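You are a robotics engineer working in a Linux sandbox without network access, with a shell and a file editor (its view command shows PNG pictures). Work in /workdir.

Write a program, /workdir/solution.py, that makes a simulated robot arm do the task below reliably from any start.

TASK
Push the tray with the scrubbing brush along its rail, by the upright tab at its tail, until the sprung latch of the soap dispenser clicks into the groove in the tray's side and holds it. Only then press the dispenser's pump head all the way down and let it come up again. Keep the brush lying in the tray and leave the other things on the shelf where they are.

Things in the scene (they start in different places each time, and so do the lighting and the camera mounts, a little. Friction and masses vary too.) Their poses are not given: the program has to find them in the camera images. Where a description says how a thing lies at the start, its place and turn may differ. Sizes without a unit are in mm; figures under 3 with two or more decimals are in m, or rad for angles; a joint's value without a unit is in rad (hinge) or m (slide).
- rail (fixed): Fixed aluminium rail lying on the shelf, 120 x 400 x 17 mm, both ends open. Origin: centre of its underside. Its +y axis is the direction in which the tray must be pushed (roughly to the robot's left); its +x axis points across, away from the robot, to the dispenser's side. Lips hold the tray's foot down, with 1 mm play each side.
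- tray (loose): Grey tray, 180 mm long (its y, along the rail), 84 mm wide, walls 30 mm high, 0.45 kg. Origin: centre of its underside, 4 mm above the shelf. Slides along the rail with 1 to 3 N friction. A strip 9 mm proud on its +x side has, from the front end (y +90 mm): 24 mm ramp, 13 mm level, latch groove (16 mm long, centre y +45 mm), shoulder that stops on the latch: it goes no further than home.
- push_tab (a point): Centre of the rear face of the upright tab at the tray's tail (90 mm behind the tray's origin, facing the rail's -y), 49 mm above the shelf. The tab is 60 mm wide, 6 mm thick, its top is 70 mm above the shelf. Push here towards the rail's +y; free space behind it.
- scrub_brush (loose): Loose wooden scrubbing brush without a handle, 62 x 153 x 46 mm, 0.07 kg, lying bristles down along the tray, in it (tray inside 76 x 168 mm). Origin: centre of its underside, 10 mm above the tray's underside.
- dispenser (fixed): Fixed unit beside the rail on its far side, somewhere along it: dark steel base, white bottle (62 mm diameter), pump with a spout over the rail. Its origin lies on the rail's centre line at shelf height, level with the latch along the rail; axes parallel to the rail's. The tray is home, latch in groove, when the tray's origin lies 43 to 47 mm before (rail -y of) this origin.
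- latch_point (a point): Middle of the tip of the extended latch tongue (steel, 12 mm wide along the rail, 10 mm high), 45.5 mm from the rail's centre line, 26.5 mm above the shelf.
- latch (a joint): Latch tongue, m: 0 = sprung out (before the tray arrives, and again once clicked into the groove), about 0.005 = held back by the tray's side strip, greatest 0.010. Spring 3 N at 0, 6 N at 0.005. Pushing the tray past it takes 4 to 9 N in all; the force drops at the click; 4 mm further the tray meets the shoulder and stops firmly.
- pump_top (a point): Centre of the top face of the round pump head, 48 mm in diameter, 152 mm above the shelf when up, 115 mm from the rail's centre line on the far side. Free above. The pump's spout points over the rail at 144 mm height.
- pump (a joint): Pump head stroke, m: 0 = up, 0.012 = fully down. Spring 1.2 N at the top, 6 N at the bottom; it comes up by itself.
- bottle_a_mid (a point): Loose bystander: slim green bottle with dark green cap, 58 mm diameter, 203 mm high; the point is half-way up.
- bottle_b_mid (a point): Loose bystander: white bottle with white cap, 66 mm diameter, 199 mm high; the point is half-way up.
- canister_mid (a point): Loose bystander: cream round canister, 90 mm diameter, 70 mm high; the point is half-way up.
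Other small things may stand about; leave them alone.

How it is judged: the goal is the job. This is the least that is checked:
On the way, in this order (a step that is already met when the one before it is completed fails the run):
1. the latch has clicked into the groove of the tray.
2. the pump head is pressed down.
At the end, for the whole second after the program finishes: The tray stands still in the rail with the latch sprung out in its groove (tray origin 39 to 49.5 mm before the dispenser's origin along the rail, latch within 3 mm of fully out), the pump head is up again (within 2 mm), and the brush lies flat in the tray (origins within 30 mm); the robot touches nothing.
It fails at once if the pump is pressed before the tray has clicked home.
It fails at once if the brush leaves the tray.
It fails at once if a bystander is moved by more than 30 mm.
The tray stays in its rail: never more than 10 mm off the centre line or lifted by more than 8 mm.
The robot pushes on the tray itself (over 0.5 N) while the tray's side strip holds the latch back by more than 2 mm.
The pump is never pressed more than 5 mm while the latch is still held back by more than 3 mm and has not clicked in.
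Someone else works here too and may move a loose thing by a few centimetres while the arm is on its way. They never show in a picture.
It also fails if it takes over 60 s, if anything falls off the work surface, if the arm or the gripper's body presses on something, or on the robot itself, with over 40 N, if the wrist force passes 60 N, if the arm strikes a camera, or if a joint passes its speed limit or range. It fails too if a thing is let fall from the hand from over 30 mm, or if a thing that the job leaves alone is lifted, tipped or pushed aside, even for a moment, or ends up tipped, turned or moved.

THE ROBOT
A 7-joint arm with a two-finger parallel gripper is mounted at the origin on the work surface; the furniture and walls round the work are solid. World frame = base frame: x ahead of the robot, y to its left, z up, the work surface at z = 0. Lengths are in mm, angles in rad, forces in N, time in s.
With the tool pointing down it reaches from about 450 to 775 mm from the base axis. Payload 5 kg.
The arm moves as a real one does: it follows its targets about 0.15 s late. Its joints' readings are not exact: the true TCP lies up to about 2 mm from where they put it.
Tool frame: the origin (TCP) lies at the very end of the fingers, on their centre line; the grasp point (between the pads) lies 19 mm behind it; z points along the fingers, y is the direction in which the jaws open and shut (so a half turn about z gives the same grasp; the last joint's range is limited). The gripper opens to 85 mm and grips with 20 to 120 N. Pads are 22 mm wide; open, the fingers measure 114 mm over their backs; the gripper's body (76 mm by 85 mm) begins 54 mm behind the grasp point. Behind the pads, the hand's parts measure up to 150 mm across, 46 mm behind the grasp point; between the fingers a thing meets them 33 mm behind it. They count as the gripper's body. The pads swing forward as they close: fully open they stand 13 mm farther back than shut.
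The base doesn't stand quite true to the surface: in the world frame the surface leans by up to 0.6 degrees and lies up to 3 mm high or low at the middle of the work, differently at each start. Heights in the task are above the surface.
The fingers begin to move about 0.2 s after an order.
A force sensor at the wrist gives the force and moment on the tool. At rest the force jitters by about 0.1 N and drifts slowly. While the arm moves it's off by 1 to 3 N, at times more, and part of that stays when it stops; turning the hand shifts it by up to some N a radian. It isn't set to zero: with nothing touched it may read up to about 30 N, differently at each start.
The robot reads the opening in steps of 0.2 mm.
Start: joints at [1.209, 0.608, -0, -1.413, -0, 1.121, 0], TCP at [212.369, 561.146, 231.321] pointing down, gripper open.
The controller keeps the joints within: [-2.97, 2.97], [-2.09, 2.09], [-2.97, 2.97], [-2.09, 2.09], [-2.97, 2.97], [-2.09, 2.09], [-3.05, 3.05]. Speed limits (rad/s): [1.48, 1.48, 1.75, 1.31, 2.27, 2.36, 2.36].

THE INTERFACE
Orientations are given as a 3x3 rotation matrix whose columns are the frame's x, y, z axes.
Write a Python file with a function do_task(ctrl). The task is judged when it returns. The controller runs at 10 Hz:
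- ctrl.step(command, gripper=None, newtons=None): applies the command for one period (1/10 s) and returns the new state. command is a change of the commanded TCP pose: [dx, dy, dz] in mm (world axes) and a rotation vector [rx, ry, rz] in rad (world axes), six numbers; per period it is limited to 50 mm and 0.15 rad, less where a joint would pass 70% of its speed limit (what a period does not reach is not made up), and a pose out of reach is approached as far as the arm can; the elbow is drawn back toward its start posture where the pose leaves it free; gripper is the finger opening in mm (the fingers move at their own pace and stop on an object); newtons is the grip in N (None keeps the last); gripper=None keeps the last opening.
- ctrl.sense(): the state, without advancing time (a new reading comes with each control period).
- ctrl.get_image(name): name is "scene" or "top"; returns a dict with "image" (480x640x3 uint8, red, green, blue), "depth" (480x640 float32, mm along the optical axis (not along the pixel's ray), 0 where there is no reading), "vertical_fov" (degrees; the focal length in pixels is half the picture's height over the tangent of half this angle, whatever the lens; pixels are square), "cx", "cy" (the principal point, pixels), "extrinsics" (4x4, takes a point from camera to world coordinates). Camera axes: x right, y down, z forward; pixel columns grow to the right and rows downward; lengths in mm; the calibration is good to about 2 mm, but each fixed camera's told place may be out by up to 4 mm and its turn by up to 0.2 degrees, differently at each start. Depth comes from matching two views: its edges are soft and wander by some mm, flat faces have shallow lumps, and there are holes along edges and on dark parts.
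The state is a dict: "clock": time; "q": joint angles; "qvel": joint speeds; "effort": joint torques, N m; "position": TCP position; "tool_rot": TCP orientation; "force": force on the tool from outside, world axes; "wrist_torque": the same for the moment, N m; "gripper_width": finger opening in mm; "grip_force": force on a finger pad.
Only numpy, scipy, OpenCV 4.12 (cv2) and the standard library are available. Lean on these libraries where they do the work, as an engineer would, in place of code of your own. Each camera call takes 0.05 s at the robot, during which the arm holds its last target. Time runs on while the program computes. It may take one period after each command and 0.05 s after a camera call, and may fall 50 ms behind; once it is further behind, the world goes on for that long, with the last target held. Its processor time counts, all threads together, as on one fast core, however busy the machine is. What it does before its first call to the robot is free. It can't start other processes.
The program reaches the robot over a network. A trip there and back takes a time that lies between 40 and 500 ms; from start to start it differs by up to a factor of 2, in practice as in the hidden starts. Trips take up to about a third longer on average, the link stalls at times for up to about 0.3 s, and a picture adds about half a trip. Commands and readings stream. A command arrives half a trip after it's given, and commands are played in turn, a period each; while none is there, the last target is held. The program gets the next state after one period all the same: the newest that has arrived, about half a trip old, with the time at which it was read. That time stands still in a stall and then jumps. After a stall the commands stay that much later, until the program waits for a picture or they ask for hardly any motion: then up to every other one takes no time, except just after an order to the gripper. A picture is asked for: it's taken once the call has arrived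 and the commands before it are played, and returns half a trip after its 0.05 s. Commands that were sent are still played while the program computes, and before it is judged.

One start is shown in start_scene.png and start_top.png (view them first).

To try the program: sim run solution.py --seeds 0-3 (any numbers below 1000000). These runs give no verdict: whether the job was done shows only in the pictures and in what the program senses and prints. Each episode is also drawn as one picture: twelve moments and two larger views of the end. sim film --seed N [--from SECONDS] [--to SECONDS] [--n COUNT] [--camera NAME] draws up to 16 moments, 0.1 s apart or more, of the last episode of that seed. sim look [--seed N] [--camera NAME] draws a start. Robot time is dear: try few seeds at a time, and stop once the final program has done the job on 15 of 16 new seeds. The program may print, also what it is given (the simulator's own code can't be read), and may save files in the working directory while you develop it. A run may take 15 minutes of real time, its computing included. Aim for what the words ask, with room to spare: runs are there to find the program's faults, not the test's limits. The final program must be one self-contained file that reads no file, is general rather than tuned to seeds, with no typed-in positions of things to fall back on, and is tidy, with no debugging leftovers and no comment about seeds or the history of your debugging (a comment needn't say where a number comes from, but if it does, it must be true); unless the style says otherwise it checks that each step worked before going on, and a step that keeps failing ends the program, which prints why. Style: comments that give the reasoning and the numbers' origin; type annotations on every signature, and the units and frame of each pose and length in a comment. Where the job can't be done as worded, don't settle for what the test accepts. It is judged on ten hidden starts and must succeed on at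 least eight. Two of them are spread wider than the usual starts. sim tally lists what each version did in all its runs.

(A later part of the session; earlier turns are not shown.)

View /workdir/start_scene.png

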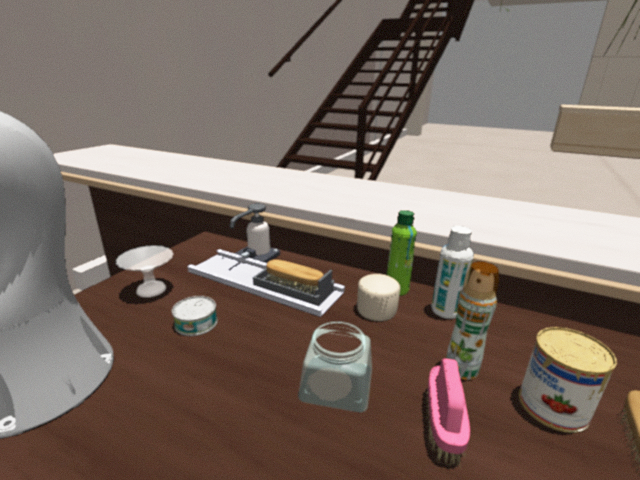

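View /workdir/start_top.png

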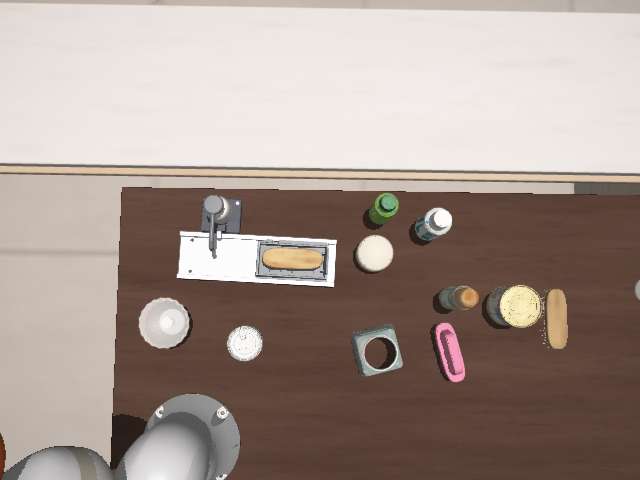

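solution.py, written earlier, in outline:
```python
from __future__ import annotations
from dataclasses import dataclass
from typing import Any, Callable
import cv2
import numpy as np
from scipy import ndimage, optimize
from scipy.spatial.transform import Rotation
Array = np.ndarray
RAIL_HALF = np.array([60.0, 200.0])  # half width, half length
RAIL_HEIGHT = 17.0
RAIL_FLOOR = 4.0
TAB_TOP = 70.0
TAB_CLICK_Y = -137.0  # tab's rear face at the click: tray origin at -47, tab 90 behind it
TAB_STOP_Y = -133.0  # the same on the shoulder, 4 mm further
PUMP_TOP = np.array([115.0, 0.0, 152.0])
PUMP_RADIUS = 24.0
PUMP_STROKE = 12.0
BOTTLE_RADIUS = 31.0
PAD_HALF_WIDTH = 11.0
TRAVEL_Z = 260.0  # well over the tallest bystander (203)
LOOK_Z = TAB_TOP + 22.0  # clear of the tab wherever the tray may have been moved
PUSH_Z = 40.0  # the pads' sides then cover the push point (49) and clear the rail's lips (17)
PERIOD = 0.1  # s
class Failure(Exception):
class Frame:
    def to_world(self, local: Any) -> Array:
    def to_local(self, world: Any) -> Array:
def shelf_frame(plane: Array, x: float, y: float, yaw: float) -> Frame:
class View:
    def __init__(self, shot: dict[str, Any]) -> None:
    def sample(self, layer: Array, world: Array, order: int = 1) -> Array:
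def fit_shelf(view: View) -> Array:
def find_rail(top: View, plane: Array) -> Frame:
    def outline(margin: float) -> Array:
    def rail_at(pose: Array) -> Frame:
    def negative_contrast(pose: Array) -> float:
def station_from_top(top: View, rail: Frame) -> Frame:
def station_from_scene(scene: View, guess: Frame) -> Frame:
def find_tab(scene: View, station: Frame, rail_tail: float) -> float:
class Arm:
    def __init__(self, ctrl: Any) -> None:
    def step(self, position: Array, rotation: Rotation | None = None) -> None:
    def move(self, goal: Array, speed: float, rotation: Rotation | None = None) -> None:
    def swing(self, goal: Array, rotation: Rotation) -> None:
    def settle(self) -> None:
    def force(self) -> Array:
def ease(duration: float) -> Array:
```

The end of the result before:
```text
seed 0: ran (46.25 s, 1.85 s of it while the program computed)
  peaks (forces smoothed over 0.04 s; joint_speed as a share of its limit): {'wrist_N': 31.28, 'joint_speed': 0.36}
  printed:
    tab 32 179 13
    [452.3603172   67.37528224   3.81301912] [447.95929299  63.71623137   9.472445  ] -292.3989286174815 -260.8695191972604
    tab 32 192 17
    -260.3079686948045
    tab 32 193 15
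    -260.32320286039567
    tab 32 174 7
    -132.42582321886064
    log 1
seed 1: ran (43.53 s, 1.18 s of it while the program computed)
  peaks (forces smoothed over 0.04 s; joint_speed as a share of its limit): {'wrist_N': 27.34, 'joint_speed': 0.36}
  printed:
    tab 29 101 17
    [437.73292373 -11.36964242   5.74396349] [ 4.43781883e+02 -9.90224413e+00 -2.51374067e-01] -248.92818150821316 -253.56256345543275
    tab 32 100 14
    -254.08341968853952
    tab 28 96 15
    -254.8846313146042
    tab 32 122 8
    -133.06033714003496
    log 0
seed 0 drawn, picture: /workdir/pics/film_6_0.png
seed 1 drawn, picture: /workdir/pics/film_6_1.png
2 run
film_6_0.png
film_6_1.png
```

View /workdir/pics/film_6_0.png

```bash
cd /workdir; cat > an.py <<'E'
import pickle,sys,numpy as np
from solution import *
def load(k):
    D=pickle.load(open(f'logs/l{k}.pkl','rb'))
    top=View([d for n,i,d in D['im'] if n=='top'][0]); sc=View([d for n,i,d in D['im'] if n=='scene'][0])
    r=find_rail(top,fit_shelf(top)); a=station_from_top(top,r); b=station_from_scene(sc,a)
    return D,Frame((a.origin+b.origin)/2,a.axes),a,b
if __name__=='__main__':
  D,st,_,_=load(sys.argv[1]); lo,hi=int(sys.argv[2]),int(sys.argv[3])
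  p=D['s0']['position'].copy(); np.set_printoptions(precision=2,suppress=True,linewidth=200,floatmode='fixed')
  f0=None
  for i,(c,s) in enumerate(D['log']):
    p=p+c[:3]
    if lo<=i<hi:
        if f0 is None:f0=s['force']
        print(i,'%.2f'%s['clock'],st.to_local(p)[1:],st.to_local(s['position']),(s['force']-f0)@st.axes,s['gripper_width'])
E
python3 an.py 1 85 420
```

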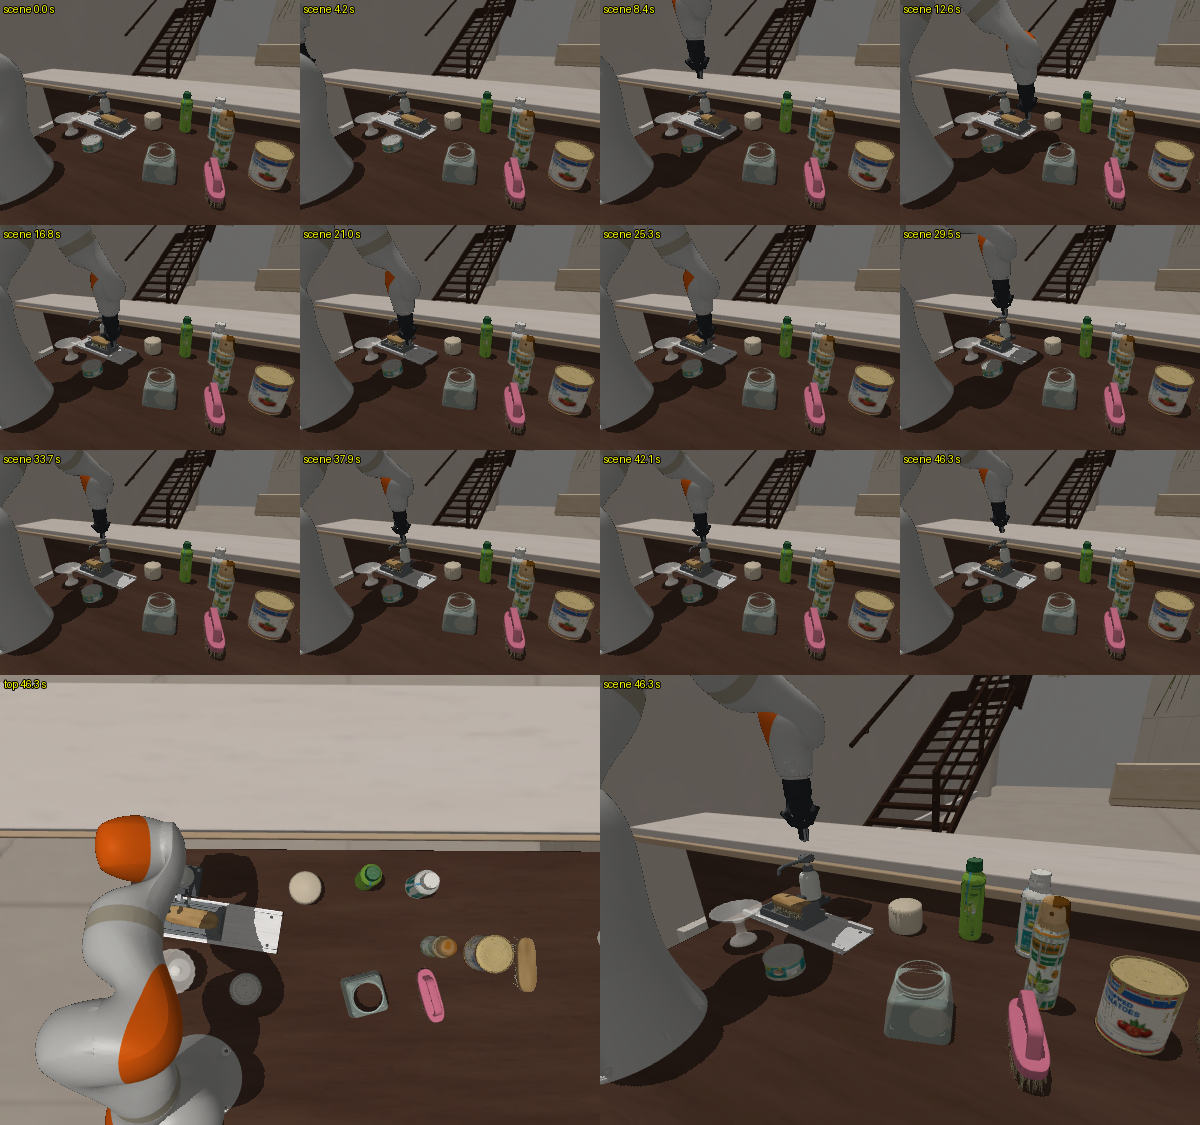

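```text
85 12.21 [-293.32   90.43] [   0.01 -293.30   91.99] [0.00 0.00 0.00] 0.0
86 12.31 [-293.32   85.92] [   0.01 -293.32   91.99] [0.03 0.06 0.04] 0.0
87 12.41 [-293.32   79.00] [   0.03 -293.34   91.51] [-0.12  0.18  0.22] 0.0
88 12.51 [-293.32   70.52] [   0.07 -293.35   89.43] [ 0.16  0.44 -0.01] 0.0
89 12.60 [-293.32   61.49] [   0.08 -293.37   86.02] [0.36 0.43 0.70] 0.0
90 12.71 [-293.32   53.00] [   0.11 -293.38   79.52] [ 0.16 -0.21  0.53] 0.0
91 12.81 [-293.32   46.08] [   0.09 -293.37   71.70] [0.11 0.33 0.27] 0.0
92 12.89 [-293.32   41.57] [   0.09 -293.38   64.61] [-0.00 -0.09 -0.03] 0.0
93 12.98 [-293.32   40.00] [   0.06 -293.35   56.94] [ 0.26 -0.18  0.04] 0.0
94 13.10 [-293.32   40.00] [   0.04 -293.34   48.66] [ 0.25  0.44 -0.51] 0.0
95 13.20 [-293.32   40.00] [  -0.04 -293.33   43.70] [ 0.13  0.13 -0.22] 0.0
96 13.31 [-293.32   40.00] [  -0.05 -293.32   41.07] [ 0.22 -0.03 -0.40] 0.0
97 13.40 [-293.32   40.00] [  -0.02 -293.32   40.33] [0.07 0.04 0.04] 0.0
98 13.50 [-293.32   40.00] [  -0.00 -293.32   40.10] [ 0.04  0.09 -0.02] 0.0
99 13.62 [-293.32   40.00] [   0.01 -293.34   40.02] [0.04 0.12 0.13] 0.0
100 13.71 [-293.32   40.00] [   0.00 -293.32   40.00] [0.06 0.05 0.14] 0.0
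101 13.81 [-293.32   40.00] [   0.01 -293.32   40.00] [-0.08  0.07  0.16] 0.0
102 13.91 [-293.10   40.00] [   0.00 -293.33   39.99] [0.04 0.07 0.16] 0.0
103 14.01 [-292.44   40.00] [   0.00 -293.33   40.00] [-0.02  0.10  0.12] 0.0
104 14.11 [-291.35   40.00] [   0.01 -293.29   40.00] [0.03 0.10 0.09] 0.0
105 14.21 [-289.84   40.00] [   0.01 -293.03   40.00] [0.11 0.01 0.18] 0.0
106 14.31 [-287.91   40.00] [  -0.00 -292.43   39.99] [0.06 0.04 0.12] 0.0
107 14.40 [-285.57   40.00] [   0.02 -291.52   40.00] [ 0.27 -0.22 -0.01] 0.0
108 14.51 [-282.85   40.00] [   0.02 -289.96   40.00] [0.18 0.11 0.36] 0.0
109 14.60 [-279.75   40.00] [   0.02 -288.30   40.00] [0.14 0.04 0.03] 0.0
110 14.71 [-276.30   40.00] [   0.02 -285.89   40.00] [ 0.18 -0.03  0.03] 0.0
111 14.81 [-272.53   40.00] [   0.02 -283.24   40.00] [0.32 0.20 0.22] 0.0
112 14.91 [-268.45   40.00] [   0.01 -280.22   40.00] [ 0.01 -0.25 -0.17] 0.0
113 15.01 [-264.09   40.00] [   0.01 -276.91   40.00] [-0.03 -0.27 -0.14] 0.0
114 15.11 [-259.49   40.00] [   0.04 -273.10   39.99] [0.04 0.18 0.17] 0.0
115 15.21 [-254.66   40.00] [   0.02 -269.13   40.00] [ 0.07 -0.10  0.11] 0.0
116 15.29 [-249.65   40.00] [   0.04 -265.66   40.00] [ 0.06 -1.13 -0.36] 0.0
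117 15.41 [-244.48   40.00] [   0.04 -260.37   40.00] [ 0.18 -1.52 -0.27] 0.0
118 15.50 [-239.19   40.00] [   0.01 -256.00   39.98] [ 0.20 -1.30 -0.88] 0.0
119 15.60 [-233.81   40.00] [   0.01 -251.08   39.98] [ 0.47 -1.40 -1.13] 0.0
120 15.68 [-228.38   40.00] [   0.03 -246.79   39.98] [ 0.53 -1.10 -1.34] 0.0
121 15.80 [-222.93   40.00] [   0.02 -240.66   39.98] [ 0.16 -0.82 -1.19] 0.0
122 15.90 [-217.50   40.00] [   0.04 -235.33   39.98] [ 0.30 -1.00 -1.42] 0.0
123 16.01 [-212.12   40.00] [   0.06 -229.49   39.99] [-0.07 -1.14 -0.49] 0.0
124 16.10 [-206.83   40.00] [   0.02 -224.55   39.99] [ 0.40 -1.06 -0.99] 0.0
125 16.21 [-201.67   40.00] [   0.05 -218.57   39.99] [ 0.31 -1.29 -1.39] 0.0
126 16.31 [-196.65   40.00] [   0.02 -213.25   39.98] [ 0.14 -1.44 -1.13] 0.0
127 16.39 [-191.83   40.00] [   0.03 -208.85   39.99] [-0.11 -1.42 -1.21] 0.0
128 16.51 [-187.22   40.00] [   0.01 -202.77   39.98] [ 0.23 -0.83 -1.04] 0.0
129 16.59 [-182.87   40.00] [   0.02 -198.57   39.98] [-0.04 -1.19 -1.33] 0.0
130 16.71 [-178.79   40.00] [   0.01 -192.89   39.98] [ 0.00 -0.79 -1.22] 0.0
131 16.80 [-175.01   40.00] [   0.01 -188.65   39.98] [ 0.31 -0.87 -1.20] 0.0
132 16.91 [-171.57   40.00] [   0.01 -183.82   39.98] [ 0.44 -1.23 -1.08] 0.0
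133 17.01 [-168.47   40.00] [  -0.02 -179.88   39.98] [-0.41 -4.55 -1.16] 0.0
134 17.09 [-165.75   40.00] [  -0.06 -176.76   39.97] [-0.69 -4.79 -0.80] 0.0
135 17.21 [-163.41   40.00] [  -0.08 -172.58   39.96] [-1.10 -5.56 -1.18] 0.0
136 17.30 [-161.48   40.00] [  -0.13 -169.82   39.95] [ 0.38  0.61 -0.26] 0.0
137 17.41 [-159.96   40.00] [  -0.07 -166.63   39.97] [-0.65 -3.93 -1.03] 0.0
138 17.51 [-158.87   40.00] [  -0.07 -164.28   39.97] [-0.77 -4.07 -1.12] 0.0
139 17.59 [-158.22   40.00] [  -0.07 -162.48   39.97] [-0.88 -3.54 -1.02] 0.0
140 17.70 [-158.00   40.00] [  -0.09 -160.74   39.96] [-1.13 -3.79 -0.85] 0.0
141 17.79 [-157.80   40.00] [  -0.09 -159.62   39.97] [-1.03 -3.78 -0.72] 0.0
142 17.91 [-157.60   40.00] [  -0.10 -158.75   39.96] [-1.04 -3.58 -0.70] 0.0
143 18.01 [-157.40   40.00] [  -0.11 -158.34   39.97] [-1.04 -3.80 -0.43] 0.0
144 18.11 [-157.20   40.00] [  -0.10 -158.09   39.96] [-0.96 -3.75 -0.49] 0.0
145 18.21 [-157.00   40.00] [  -0.09 -157.88   39.97] [-1.08 -3.84 -0.61] 0.0
146 18.31 [-156.80   40.00] [  -0.10 -157.67   39.97] [-0.94 -3.96 -0.33] 0.0
147 18.38 [-156.60   40.00] [  -0.10 -157.54   39.97] [-0.97 -3.83 -0.35] 0.0
148 18.51 [-156.40   40.00] [  -0.10 -157.27   39.96] [-0.98 -3.85 -0.36] 0.0
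149 18.60 [-156.20   40.00] [  -0.11 -157.12   39.96] [-1.06 -3.90 -0.19] 0.0
150 18.70 [-156.00   40.00] [  -0.10 -156.98   39.97] [-0.84 -3.96 -0.39] 0.0
151 18.81 [-155.80   40.00] [  -0.10 -156.80   39.97] [-0.90 -3.82 -0.21] 0.0
152 18.90 [-155.60   40.00] [  -0.10 -156.62   39.97] [-0.91 -3.95 -0.36] 0.0
153 19.00 [-155.40   40.00] [  -0.10 -156.42   39.97] [-0.96 -4.14 -0.25] 0.0
154 19.10 [-155.20   40.00] [  -0.10 -156.22   39.97] [-0.86 -3.97 -0.16] 0.0
155 19.21 [-155.00   40.00] [  -0.10 -156.00   39.97] [-0.97 -3.95 -0.21] 0.0
156 19.31 [-154.80   40.00] [  -0.10 -155.80   39.97] [-0.97 -3.95 -0.20] 0.0
157 19.39 [-154.60   40.00] [  -0.09 -155.64   39.98] [-0.97 -3.88 -0.22] 0.0
158 19.51 [-154.40   40.00] [  -0.09 -155.39   39.98] [-0.91 -4.02 -0.10] 0.0
159 19.58 [-154.20   40.00] [  -0.10 -155.27   39.97] [-0.85 -3.95 -0.19] 0.0
160 19.71 [-154.00   40.00] [  -0.10 -155.01   39.97] [-0.99 -3.87 -0.02] 0.0
161 19.79 [-153.80   40.00] [  -0.10 -154.84   39.97] [-1.02 -3.85 -0.03] 0.0
162 19.91 [-153.60   40.00] [  -0.10 -154.61   39.97] [-0.95 -3.96  0.01] 0.0
163 20.01 [-153.40   40.00] [  -0.11 -154.41   39.97] [-1.01 -3.90 -0.05] 0.0
164 20.11 [-153.20   40.00] [  -0.10 -154.21   39.97] [-0.80 -3.98  0.11] 0.0
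165 20.19 [-153.00   40.00] [  -0.09 -154.04   39.98] [-0.88 -3.91  0.18] 0.0
166 20.29 [-152.80   40.00] [  -0.10 -153.84   39.97] [-0.94 -3.95  0.22] 0.0
167 20.40 [-152.60   40.00] [  -0.09 -153.62   39.97] [-1.01 -3.99  0.09] 0.0
168 20.51 [-152.40   40.00] [  -0.10 -153.41   39.98] [-0.90 -3.94  0.08] 0.0
169 20.60 [-152.20   40.00] [  -0.10 -153.23   39.98] [-0.78 -3.98  0.21] 0.0
170 20.70 [-152.00   40.00] [  -0.09 -153.03   39.98] [-0.85 -3.92  0.10] 0.0
171 20.81 [-151.80   40.00] [  -0.10 -152.81   39.98] [-1.00 -3.98  0.21] 0.0
172 20.88 [-151.60   40.00] [  -0.10 -152.66   39.98] [-0.90 -4.02  0.31] 0.0
173 21.00 [-151.40   40.00] [  -0.09 -152.43   39.99] [-1.02 -4.03  0.33] 0.0
174 21.09 [-151.20   40.00] [  -0.09 -152.25   39.98] [-0.83 -3.97  0.29] 0.0
175 21.21 [-151.00   40.00] [  -0.09 -152.01   39.98] [-0.97 -4.03  0.36] 0.0
176 21.31 [-150.80   40.00] [  -0.09 -151.82   39.98] [-1.04 -3.97  0.20] 0.0
177 21.39 [-150.60   40.00] [  -0.10 -151.64   39.98] [-1.01 -3.95  0.47] 0.0
178 21.51 [-150.40   40.00] [  -0.10 -151.27   39.98] [-1.05 -3.83  0.24] 0.0
179 21.61 [-150.20   40.00] [  -0.09 -151.08   39.99] [-1.00 -3.85  0.14] 0.0
180 21.68 [-150.00   40.00] [  -0.10 -150.86   39.98] [-0.94 -3.79  0.24] 0.0
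181 21.81 [-149.80   40.00] [  -0.09 -150.63   39.98] [-0.96 -3.88  0.26] 0.0
182 21.89 [-149.60   40.00] [  -0.10 -150.47   39.98] [-1.00 -3.91  0.18] 0.0
183 22.00 [-149.40   40.00] [  -0.10 -150.27   39.98] [-1.07 -3.81  0.49] 0.0
184 22.10 [-149.20   40.00] [  -0.09 -150.04   39.98] [-1.01 -3.93  0.49] 0.0
185 22.15 [-149.00   40.00] [  -0.09 -149.93   39.98] [-1.09 -3.86  0.33] 0.0
186 22.15 [-148.80   40.00] [  -0.09 -149.93   39.98] [-1.09 -3.86  0.33] 0.0
187 22.41 [-148.60   40.00] [  -0.09 -149.49   39.98] [-0.91 -3.77  0.38] 0.0
188 22.51 [-148.40   40.00] [  -0.09 -149.44   39.98] [-1.00 -3.74  0.41] 0.0
189 22.61 [-148.20   40.00] [  -0.09 -149.26   39.98] [-1.17 -3.94  0.51] 0.0
190 22.70 [-148.00   40.00] [  -0.10 -149.04   39.99] [-1.04 -3.96  0.38] 0.0
191 22.80 [-147.80   40.00] [  -0.10 -148.82   39.98] [-1.05 -3.96  0.40] 0.0
192 22.89 [-147.60   40.00] [  -0.10 -148.61   39.98] [-0.94 -3.85  0.52] 0.0
193 23.01 [-147.40   40.00] [  -0.10 -148.37   39.98] [-1.08 -3.75  0.51] 0.0
194 23.11 [-147.20   40.00] [  -0.10 -148.16   39.98] [-1.04 -4.08  0.50] 0.0
195 23.19 [-147.00   40.00] [  -0.09 -147.97   39.98] [-1.08 -4.10  0.59] 0.0
196 23.30 [-146.80   40.00] [  -0.10 -147.81   39.98] [-1.03 -3.94  0.57] 0.0
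197 23.41 [-146.60   40.00] [  -0.10 -147.56   39.98] [-1.11 -3.99  0.51] 0.0
198 23.51 [-146.40   40.00] [  -0.10 -147.33   39.98] [-1.00 -3.75  0.46] 0.0
199 23.58 [-146.20   40.00] [  -0.10 -147.21   39.98] [-0.95 -4.05  0.44] 0.0
200 23.70 [-146.00   40.00] [  -0.11 -146.99   39.97] [-1.11 -3.98  0.58] 0.0
201 23.80 [-145.80   40.00] [  -0.11 -146.78   39.98] [-0.89 -3.59  0.41] 0.0
202 23.91 [-145.60   40.00] [  -0.10 -146.56   39.98] [-0.91 -4.00  0.45] 0.0
203 23.98 [-145.40   40.00] [  -0.00 -146.26   39.99] [ 0.32 -0.03  0.04] 0.0
204 24.06 [-145.20   40.00] [   0.01 -146.10   40.00] [ 0.11 -1.31 -0.26] 0.0
205 24.06 [-145.00   40.00] [   0.01 -146.10   40.00] [ 0.11 -1.31 -0.26] 0.0
206 24.31 [-144.80   40.00] [   0.01 -145.60   40.00] [ 0.15 -1.32 -0.22] 0.0
207 24.41 [-144.60   40.00] [   0.00 -145.53   39.99] [ 0.14 -1.26 -0.16] 0.0
208 24.49 [-144.40   40.00] [   0.00 -145.37   39.99] [ 0.19 -1.30 -0.13] 0.0
209 24.61 [-144.20   40.00] [   0.00 -145.00   40.00] [ 0.28 -1.15 -0.07] 0.0
210 24.71 [-144.00   40.00] [  -0.00 -144.74   39.99] [ 0.04 -1.31 -0.08] 0.0
211 24.81 [-143.80   40.00] [   0.00 -144.51   40.00] [-0.08 -1.22 -0.11] 0.0
212 24.89 [-143.60   40.00] [   0.01 -144.33   40.00] [ 0.08 -1.19 -0.10] 0.0
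213 25.00 [-143.40   40.00] [   0.00 -144.12   39.99] [-0.03 -1.30 -0.12] 0.0
214 25.11 [-143.20   40.00] [   0.01 -143.91   40.00] [ 0.05 -1.26 -0.26] 0.0
215 25.20 [-143.00   40.00] [   0.00 -143.75   40.00] [ 0.11 -1.30 -0.11] 0.0
216 25.31 [-142.80   40.00] [  -0.01 -143.51   39.99] [ 0.11 -1.29 -0.05] 0.0
217 25.41 [-142.60   40.00] [  -0.00 -143.31   39.99] [ 0.04 -1.10 -0.14] 0.0
218 25.50 [-142.40   40.00] [   0.00 -143.12   40.00] [ 0.10 -1.21 -0.16] 0.0
219 25.61 [-142.20   40.00] [  -0.00 -142.91   40.00] [ 0.19 -1.28 -0.11] 0.0
220 25.70 [-142.00   40.00] [  -0.00 -142.73   39.99] [ 0.04 -1.36  0.00] 0.0
221 25.81 [-141.80   40.00] [   0.01 -142.52   40.00] [ 0.11 -1.28 -0.07] 0.0
222 25.88 [-141.60   40.00] [  -0.00 -142.37   40.00] [ 0.11 -1.25 -0.06] 0.0
223 25.99 [-141.40   40.00] [  -0.00 -142.18   39.99] [ 0.05 -1.36 -0.04] 0.0
224 26.10 [-141.20   40.00] [  -0.02 -141.99   40.00] [-0.42 -3.19  0.45] 0.0
225 26.20 [-141.00   40.00] [  -0.07 -141.85   39.98] [-0.92 -4.44  0.67] 0.0
226 26.30 [-140.80   40.00] [  -0.12 -141.75   39.99] [-1.53 -5.93  1.51] 0.0
227 26.41 [-140.60   40.00] [  -0.18 -141.62   39.98] [-2.27 -7.80  2.20] 0.0
228 26.50 [-140.40   40.00] [  -0.22 -141.51   39.98] [-2.91 -9.11  2.94] 0.0
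229 26.60 [-140.20   40.00] [  -0.26 -141.40   39.98] [ -3.50 -10.52   3.55] 0.0
230 26.70 [-140.00   40.00] [  -0.30 -141.27   39.98] [ -3.91 -11.69   4.08] 0.0
231 26.81 [-139.80   40.00] [  -0.33 -141.13   39.98] [ -4.37 -13.14   4.65] 0.0
232 26.89 [-139.80   40.00] [  -0.34 -141.09   39.98] [ -4.47 -15.73   4.81] 0.0
233 26.92 [-139.80   40.00] [  -0.35 -141.08   39.98] [ -4.53 -16.64   4.89] 0.0
234 26.92 [-139.80   40.00] [  -0.35 -141.08   39.98] [ -4.53 -16.64   4.89] 0.0
235 27.19 [-140.80   40.00] [  -0.40 -140.98   39.98] [ -5.43 -21.26   5.81] 0.0
236 27.30 [-143.55   40.00] [  -0.41 -140.97   39.98] [ -5.36 -21.37   5.84] 0.0
237 27.39 [-147.30   40.00] [  -0.41 -141.06   39.98] [ -5.42 -19.91   5.76] 0.0
238 27.51 [-151.05   40.00] [  -0.38 -141.40   39.98] [-2.05 -5.73  3.43] 0.0
239 27.60 [-153.79   40.00] [  -0.02 -142.57   40.00] [0.16 0.62 0.24] 0.0
240 27.71 [-154.80   40.00] [   0.01 -145.89   39.99] [-0.02  0.34  0.15] 0.0
241 27.80 [-154.80   43.24] [   0.02 -149.09   40.00] [0.24 0.29 0.02] 0.0
242 27.91 [-154.80   52.70] [   0.01 -152.27   40.00] [ 0.44 -0.26 -0.03] 0.0
243 28.01 [-154.80   67.61] [  -0.02 -153.94   40.34] [ 0.17 -0.10 -0.44] 0.0
244 28.09 [-154.80   86.77] [  -0.07 -154.51   42.25] [ 0.38  0.14 -1.11] 0.0
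245 28.21 [-154.80  108.62] [  -0.08 -154.73   50.24] [-0.23  0.55 -1.07] 0.0
246 28.31 [-154.80  131.39] [   0.03 -154.74   62.66] [-0.07  0.29 -0.97] 0.0
247 28.40 [-154.80  153.24] [   0.18 -154.80   78.02] [-0.12 -0.06 -0.29] 0.0
248 28.42 [-154.80  172.39] [   0.21 -154.80   81.16] [-0.55 -0.15 -0.13] 0.0
249 28.42 [-154.80  187.30] [   0.21 -154.80   81.16] [-0.55 -0.15 -0.13] 0.0
250 28.68 [-154.80  196.76] [   0.58 -154.83  137.19] [0.60 0.23 3.12] 0.0
251 28.81 [-154.80  200.00] [   0.40 -154.83  149.81] [ 0.18  0.02 -0.46] 0.0
252 28.89 [-152.55  199.96] [   0.03 -154.81  156.94] [ 0.01 -0.02 -1.47] 0.0
253 29.01 [-145.93  199.83] [   0.18 -154.82  173.25] [0.66 0.19 0.80] 0.0
254 29.11 [-135.33  199.62] [   0.26 -154.83  186.17] [0.38 0.42 1.34] 0.0
255 29.21 [-121.37  199.35] [   0.24 -154.79  194.58] [ 0.12 -0.47  1.02] 0.0
256 29.31 [-104.84  199.03] [   0.77 -153.97  198.35] [-0.55 -0.61  0.78] 0.0
257 29.40 [-86.73 198.68] [   2.88 -151.10  199.42] [-0.69 -0.76  0.36] 0.0
258 29.52 [-68.07 198.32] [   8.93 -143.06  199.67] [-1.00  0.06 -0.05] 0.0
259 29.59 [-49.95 197.97] [  14.83 -135.25  199.61] [-0.86 -0.27 -0.04] 0.0
260 29.70 [-33.43 197.65] [  25.76 -120.79  199.41] [ 0.14 -0.37 -0.61] 0.0
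261 29.79 [-19.46 197.38] [  36.72 -106.21  199.15] [-0.33  0.47  0.12] 0.0
262 29.91 [ -8.86 197.17] [ 52.07 -85.70 198.79] [ 0.62  0.27 -0.66] 0.0
263 30.01 [ -2.25 197.05] [ 65.60 -67.51 198.44] [ 0.43  0.42 -0.48] 0.0
264 30.09 [  0.00 197.00] [ 76.52 -52.74 198.16] [0.27 0.07 0.27] 0.0
265 30.98 [  0.00 194.66] [114.99  -0.02 197.00] [0.06 0.03 0.21] 0.0
266 31.07 [  0.00 188.25] [115.01  -0.01 196.99] [0.11 0.09 0.29] 0.0
267 31.18 [  0.00 179.50] [115.03   0.00 196.28] [0.13 0.25 0.58] 0.0
268 31.27 [  0.00 170.75] [115.09   0.01 193.63] [0.27 0.45 0.32] 0.0
269 31.38 [  0.00 164.35] [115.11   0.01 187.27] [0.08 0.09 0.31] 0.0
270 31.48 [  0.00 162.00] [115.09   0.01 178.70] [-0.15  0.06  0.50] 0.0
271 31.57 [  0.00 162.00] [115.03   0.01 171.58] [ 0.11  0.07 -0.09] 0.0
272 31.68 [  0.00 162.00] [114.96  -0.00 165.58] [ 0.27  0.39 -0.48] 0.0
273 31.76 [  0.00 162.00] [114.94  -0.02 163.47] [ 0.06  0.41 -0.13] 0.0
274 31.82 [  0.00 162.00] [114.96  -0.01 162.70] [0.36 0.26 0.07] 0.0
275 31.82 [  0.00 162.00] [114.96  -0.01 162.70] [0.36 0.26 0.07] 0.0
276 32.06 [  0.00 162.00] [115.00  -0.01 162.03] [0.23 0.24 0.23] 0.0
277 32.17 [  0.00 162.00] [115.00  -0.00 162.01] [0.23 0.16 0.20] 0.0
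278 32.27 [  0.00 162.00] [115.01  -0.01 162.00] [0.17 0.18 0.24] 0.0
279 32.38 [  0.00 162.00] [115.01  -0.00 162.00] [0.26 0.22 0.05] 0.0
280 32.48 [  0.00 161.75] [115.01  -0.00 161.99] [0.28 0.17 0.28] 0.0
281 32.58 [  0.00 161.50] [115.01  -0.01 162.00] [0.31 0.18 0.21] 0.0
282 32.67 [  0.00 161.25] [115.01  -0.01 162.00] [0.31 0.19 0.22] 0.0
283 32.76 [  0.00 161.00] [115.00  -0.00 161.99] [0.27 0.18 0.32] 0.0
284 32.87 [  0.00 160.75] [115.01   0.00 161.79] [0.39 0.16 0.21] 0.0
285 32.97 [  0.00 160.50] [115.00   0.01 161.45] [0.21 0.11 0.16] 0.0
286 33.07 [  0.00 160.25] [115.00   0.00 161.16] [0.22 0.20 0.24] 0.0
287 33.17 [  0.00 160.00] [115.01   0.00 160.91] [0.34 0.23 0.29] 0.0
288 33.25 [  0.00 159.75] [115.01  -0.01 160.70] [0.31 0.28 0.26] 0.0
289 33.35 [  0.00 159.50] [115.00  -0.00 160.44] [0.44 0.17 0.22] 0.0
290 33.47 [  0.00 159.25] [115.01   0.00 160.16] [0.19 0.17 0.37] 0.0
291 33.58 [  0.00 159.00] [115.01  -0.01 159.88] [0.33 0.31 0.18] 0.0
292 33.67 [  0.00 158.75] [115.01   0.00 159.63] [0.34 0.21 0.27] 0.0
293 33.75 [  0.00 158.50] [115.00  -0.01 159.44] [0.33 0.16 0.10] 0.0
294 33.87 [  0.00 158.25] [115.01  -0.00 159.15] [0.20 0.21 0.26] 0.0
295 33.97 [  0.00 158.00] [115.00  -0.00 158.90] [0.08 0.09 0.23] 0.0
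296 34.08 [  0.00 157.75] [115.01  -0.01 158.63] [0.21 0.19 0.18] 0.0
297 34.17 [  0.00 157.50] [115.01  -0.01 158.40] [0.17 0.08 0.08] 0.0
298 34.26 [  0.00 157.25] [115.00  -0.01 158.17] [0.16 0.07 0.26] 0.0
299 34.37 [  0.00 157.00] [115.01  -0.02 157.90] [0.30 0.06 0.35] 0.0
300 34.48 [  0.00 156.75] [115.01  -0.00 157.63] [0.26 0.18 0.23] 0.0
301 34.57 [  0.00 156.50] [115.01  -0.00 157.40] [0.15 0.10 0.29] 0.0
302 34.66 [  0.00 156.25] [115.00  -0.01 157.16] [0.19 0.16 0.29] 0.0
303 34.77 [  0.00 156.00] [115.01   0.01 156.88] [0.39 0.27 0.35] 0.0
304 34.88 [  0.00 155.75] [115.00  -0.01 156.62] [0.21 0.35 0.40] 0.0
305 34.98 [  0.00 155.50] [115.00  -0.01 156.38] [0.29 0.09 0.18] 0.0
306 35.06 [  0.00 155.25] [115.01  -0.00 156.18] [0.30 0.13 0.18] 0.0
307 35.17 [  0.00 155.00] [115.00  -0.01 155.88] [0.35 0.07 0.12] 0.0
308 35.27 [  0.00 154.75] [115.01  -0.00 155.66] [0.26 0.08 0.26] 0.0
309 35.36 [  0.00 154.50] [115.00   0.01 155.42] [0.24 0.12 0.30] 0.0
310 35.48 [  0.00 154.25] [115.00  -0.00 155.13] [0.06 0.13 0.11] 0.0
311 35.57 [  0.00 154.00] [115.00  -0.00 154.90] [0.27 0.03 0.19] 0.0
312 35.67 [  0.00 153.75] [115.00  -0.01 154.63] [0.31 0.03 0.17] 0.0
313 35.77 [  0.00 153.50] [115.00  -0.00 154.38] [0.29 0.18 0.07] 0.0
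314 35.87 [  0.00 153.25] [115.01  -0.01 154.15] [0.18 0.15 0.22] 0.0
315 35.98 [  0.00 153.00] [115.02   0.00 153.88] [ 0.21 -0.06  0.23] 0.0
316 36.06 [  0.00 152.75] [115.01  -0.00 153.67] [0.21 0.13 0.25] 0.0
317 36.17 [  0.00 152.50] [115.00  -0.01 153.38] [0.18 0.09 0.26] 0.0
318 36.27 [  0.00 152.25] [115.01  -0.01 153.15] [0.15 0.08 0.27] 0.0
319 36.38 [  0.00 152.00] [115.00  -0.01 152.88] [0.22 0.08 0.31] 0.0
320 36.47 [  0.00 151.75] [115.00  -0.00 152.65] [0.23 0.14 0.15] 0.0
321 36.58 [  0.00 151.50] [115.01  -0.01 152.38] [0.17 0.20 0.15] 0.0
322 36.67 [  0.00 151.25] [115.00  -0.01 152.15] [0.15 0.16 0.11] 0.0
323 36.77 [  0.00 151.00] [115.01  -0.01 151.88] [0.12 0.24 0.20] 0.0
324 36.88 [  0.00 150.75] [115.01  -0.00 151.64] [0.05 0.07 0.16] 0.0
325 36.96 [  0.00 150.50] [115.00  -0.01 151.42] [0.25 0.27 0.30] 0.0
326 37.08 [  0.00 150.25] [115.01  -0.00 151.14] [0.00 0.06 1.16] 0.0
327 37.16 [  0.00 150.00] [115.01   0.01 150.95] [-0.07  0.12  1.30] 0.0
328 37.27 [  0.00 149.75] [115.01  -0.01 150.66] [-0.03  0.01  1.35] 0.0
329 37.38 [  0.00 149.50] [115.01  -0.00 150.40] [0.10 0.04 1.53] 0.0
330 37.48 [  0.00 149.25] [115.03  -0.01 150.18] [ 0.01 -0.02  1.42] 0.0
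331 37.58 [  0.00 149.00] [115.02   0.00 149.92] [-0.07 -0.04  1.60] 0.0
332 37.67 [  0.00 148.75] [115.01  -0.00 149.67] [-0.09 -0.09  1.78] 0.0
333 37.77 [  0.00 148.50] [115.02  -0.01 149.45] [-0.26 -0.18  1.78] 0.0
334 37.88 [  0.00 148.25] [115.02   0.00 149.18] [-0.16 -0.07  1.97] 0.0
335 37.97 [  0.00 148.00] [115.02  -0.01 148.95] [-0.25 -0.07  1.99] 0.0
336 38.05 [  0.00 147.75] [115.02  -0.01 148.75] [-0.28 -0.12  2.03] 0.0
337 38.17 [  0.00 147.50] [115.02  -0.00 148.46] [-0.25 -0.09  2.25] 0.0
338 38.28 [  0.00 147.25] [115.02  -0.00 148.17] [-0.21 -0.04  2.18] 0.0
339 38.37 [  0.00 147.00] [115.02  -0.01 147.97] [-0.10 -0.17  2.48] 0.0
340 38.48 [  0.00 146.75] [115.02  -0.01 147.69] [-0.19 -0.08  2.55] 0.0
341 38.58 [  0.00 146.50] [115.03  -0.01 147.44] [-0.22 -0.04  2.61] 0.0
342 38.66 [  0.00 146.25] [115.03  -0.00 147.24] [-0.38 -0.00  2.69] 0.0
343 38.77 [  0.00 146.00] [115.03   0.00 146.96] [-0.28 -0.03  2.84] 0.0
344 38.88 [  0.00 145.75] [115.03   0.00 146.71] [-0.39 -0.01  2.84] 0.0
345 38.98 [  0.00 145.50] [115.03  -0.01 146.46] [-0.34  0.03  2.94] 0.0
346 39.08 [  0.00 145.25] [115.02  -0.00 146.21] [-0.37  0.06  3.02] 0.0
347 39.17 [  0.00 145.00] [115.02   0.00 145.95] [-0.52  0.10  3.16] 0.0
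348 39.25 [  0.00 144.75] [115.03  -0.01 145.78] [-0.58  0.07  3.23] 0.0
349 39.38 [  0.00 144.50] [115.03  -0.01 145.47] [-0.57  0.06  3.43] 0.0
350 39.48 [  0.00 144.25] [115.03  -0.01 145.23] [-0.64  0.09  3.56] 0.0
351 39.58 [  0.00 144.00] [115.03  -0.00 144.98] [-0.50  0.11  3.47] 0.0
352 39.67 [  0.00 143.75] [115.02   0.00 144.72] [-0.56  0.08  3.74] 0.0
353 39.77 [  0.00 143.50] [115.03   0.00 144.48] [-0.68 -0.00  3.92] 0.0
354 39.88 [  0.00 143.25] [115.04  -0.02 144.23] [-0.62  0.04  3.86] 0.0
355 39.97 [  0.00 143.00] [115.03  -0.00 144.00] [-0.69  0.03  3.94] 0.0
356 40.07 [  0.00 142.75] [115.04  -0.00 143.77] [-0.76 -0.02  3.93] 0.0
357 40.15 [  0.00 142.50] [115.04  -0.00 143.56] [-0.79  0.00  4.02] 0.0
358 40.27 [  0.00 142.25] [115.04  -0.01 143.27] [-0.84 -0.04  4.24] 0.0
359 40.36 [  0.00 142.00] [115.03   0.00 143.04] [-0.73 -0.04  4.35] 0.0
360 40.47 [  0.00 141.75] [115.04   0.00 142.77] [-0.72  0.08  4.43] 0.0
361 40.58 [  0.00 141.50] [115.04   0.01 142.50] [-0.70  0.00  4.61] 0.0
362 40.67 [  0.00 141.25] [115.04  -0.01 142.28] [-0.82 -0.02  4.64] 0.0
363 40.77 [  0.00 141.00] [115.04  -0.01 142.03] [-0.92 -0.06  4.77] 0.0
364 40.88 [  0.00 140.75] [115.04  -0.00 141.77] [-1.07 -0.03  5.00] 0.0
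365 40.97 [  0.00 140.50] [115.04   0.00 141.53] [-0.95 -0.08  4.93] 0.0
366 41.08 [  0.00 140.25] [115.04   0.00 141.27] [-1.04 -0.11  5.10] 0.0
367 41.17 [  0.00 140.00] [115.03  -0.01 141.03] [-1.03 -0.04  5.06] 0.0
368 41.27 [  0.00 139.75] [115.04   0.00 140.77] [-0.97 -0.11  5.28] 0.0
369 41.38 [  0.00 139.50] [115.04   0.01 140.52] [-1.09 -0.16  5.39] 0.0
370 41.47 [  0.00 139.25] [115.04  -0.00 140.30] [-0.92 -0.10  5.43] 0.0
371 41.58 [  0.00 139.00] [115.05  -0.01 140.03] [-1.12 -0.15  5.50] 0.0
372 41.67 [  0.00 138.75] [115.05  -0.00 139.79] [-1.08 -0.18  5.55] 0.0
373 41.77 [  0.00 138.50] [115.05  -0.01 139.55] [-1.23 -0.03  5.76] 0.0
374 41.86 [  0.00 138.25] [115.05   0.00 139.34] [-1.27 -0.21  5.85] 0.0
375 41.97 [  0.00 138.00] [115.06  -0.00 139.09] [-1.80 -0.43  9.34] 0.0
376 42.07 [  0.00 137.75] [115.08  -0.00 138.97] [-3.07 -0.52 14.20] 0.0
377 42.17 [  0.00 137.75] [115.11  -0.00 138.85] [-4.40 -1.07 19.38] 0.0
378 42.27 [  0.00 137.75] [115.13   0.01 138.73] [-5.76 -1.41 24.23] 0.0
379 42.38 [  0.00 137.75] [115.16   0.00 138.63] [-6.88 -1.74 28.56] 0.0
380 42.48 [  0.00 138.40] [115.17   0.01 138.60] [-7.36 -1.87 29.94] 0.0
381 42.58 [  0.00 140.31] [115.17   0.01 138.59] [-7.58 -1.83 30.41] 0.0
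382 42.67 [  0.00 143.41] [115.15   0.00 138.60] [-7.47 -1.89 29.39] 0.0
383 42.76 [  0.00 147.55] [115.10  -0.00 138.82] [-5.70 -1.36 20.50] 0.0
384 42.88 [  0.00 152.56] [115.01  -0.02 139.86] [-1.09 -0.15  5.17] 0.0
385 42.97 [  0.00 158.22] [115.02  -0.03 142.03] [-1.04 -0.02  4.27] 0.0
386 43.08 [  0.00 164.28] [115.00  -0.04 145.80] [-0.55 -0.31  2.97] 0.0
387 43.17 [  0.00 170.47] [115.00  -0.04 150.26] [-0.05 -0.07  1.04] 0.0
388 43.27 [  0.00 176.53] [115.01  -0.02 155.45] [ 0.35 -0.15  0.31] 0.0
389 43.38 [  0.00 182.19] [115.02  -0.01 161.22] [ 0.20  0.30 -0.16] 0.0
390 43.47 [  0.00 187.20] [115.03   0.00 166.76] [ 0.38  0.10 -0.18] 0.0
391 43.58 [  0.00 191.34] [115.04   0.01 173.31] [ 0.32  0.21 -0.18] 0.0
392 43.66 [  0.00 194.44] [115.04   0.01 178.15] [0.25 0.11 0.39] 0.0
393 43.77 [  0.00 196.35] [115.04   0.00 184.36] [0.28 0.23 0.63] 0.0
394 43.88 [  0.00 197.00] [115.04   0.01 188.89] [ 0.45 -0.06  0.30] 0.0
395 43.88 [  0.00 197.00] [115.04   0.01 188.89] [ 0.45 -0.06  0.30] 0.0
396 44.08 [  0.00 197.00] [115.03   0.01 194.97] [0.20 0.10 0.37] 0.0
397 44.17 [  0.00 197.00] [115.03  -0.00 196.31] [0.25 0.39 0.34] 0.0
398 44.27 [  0.00 197.00] [115.02  -0.01 196.80] [ 0.18  0.23 -0.01] 0.0
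```

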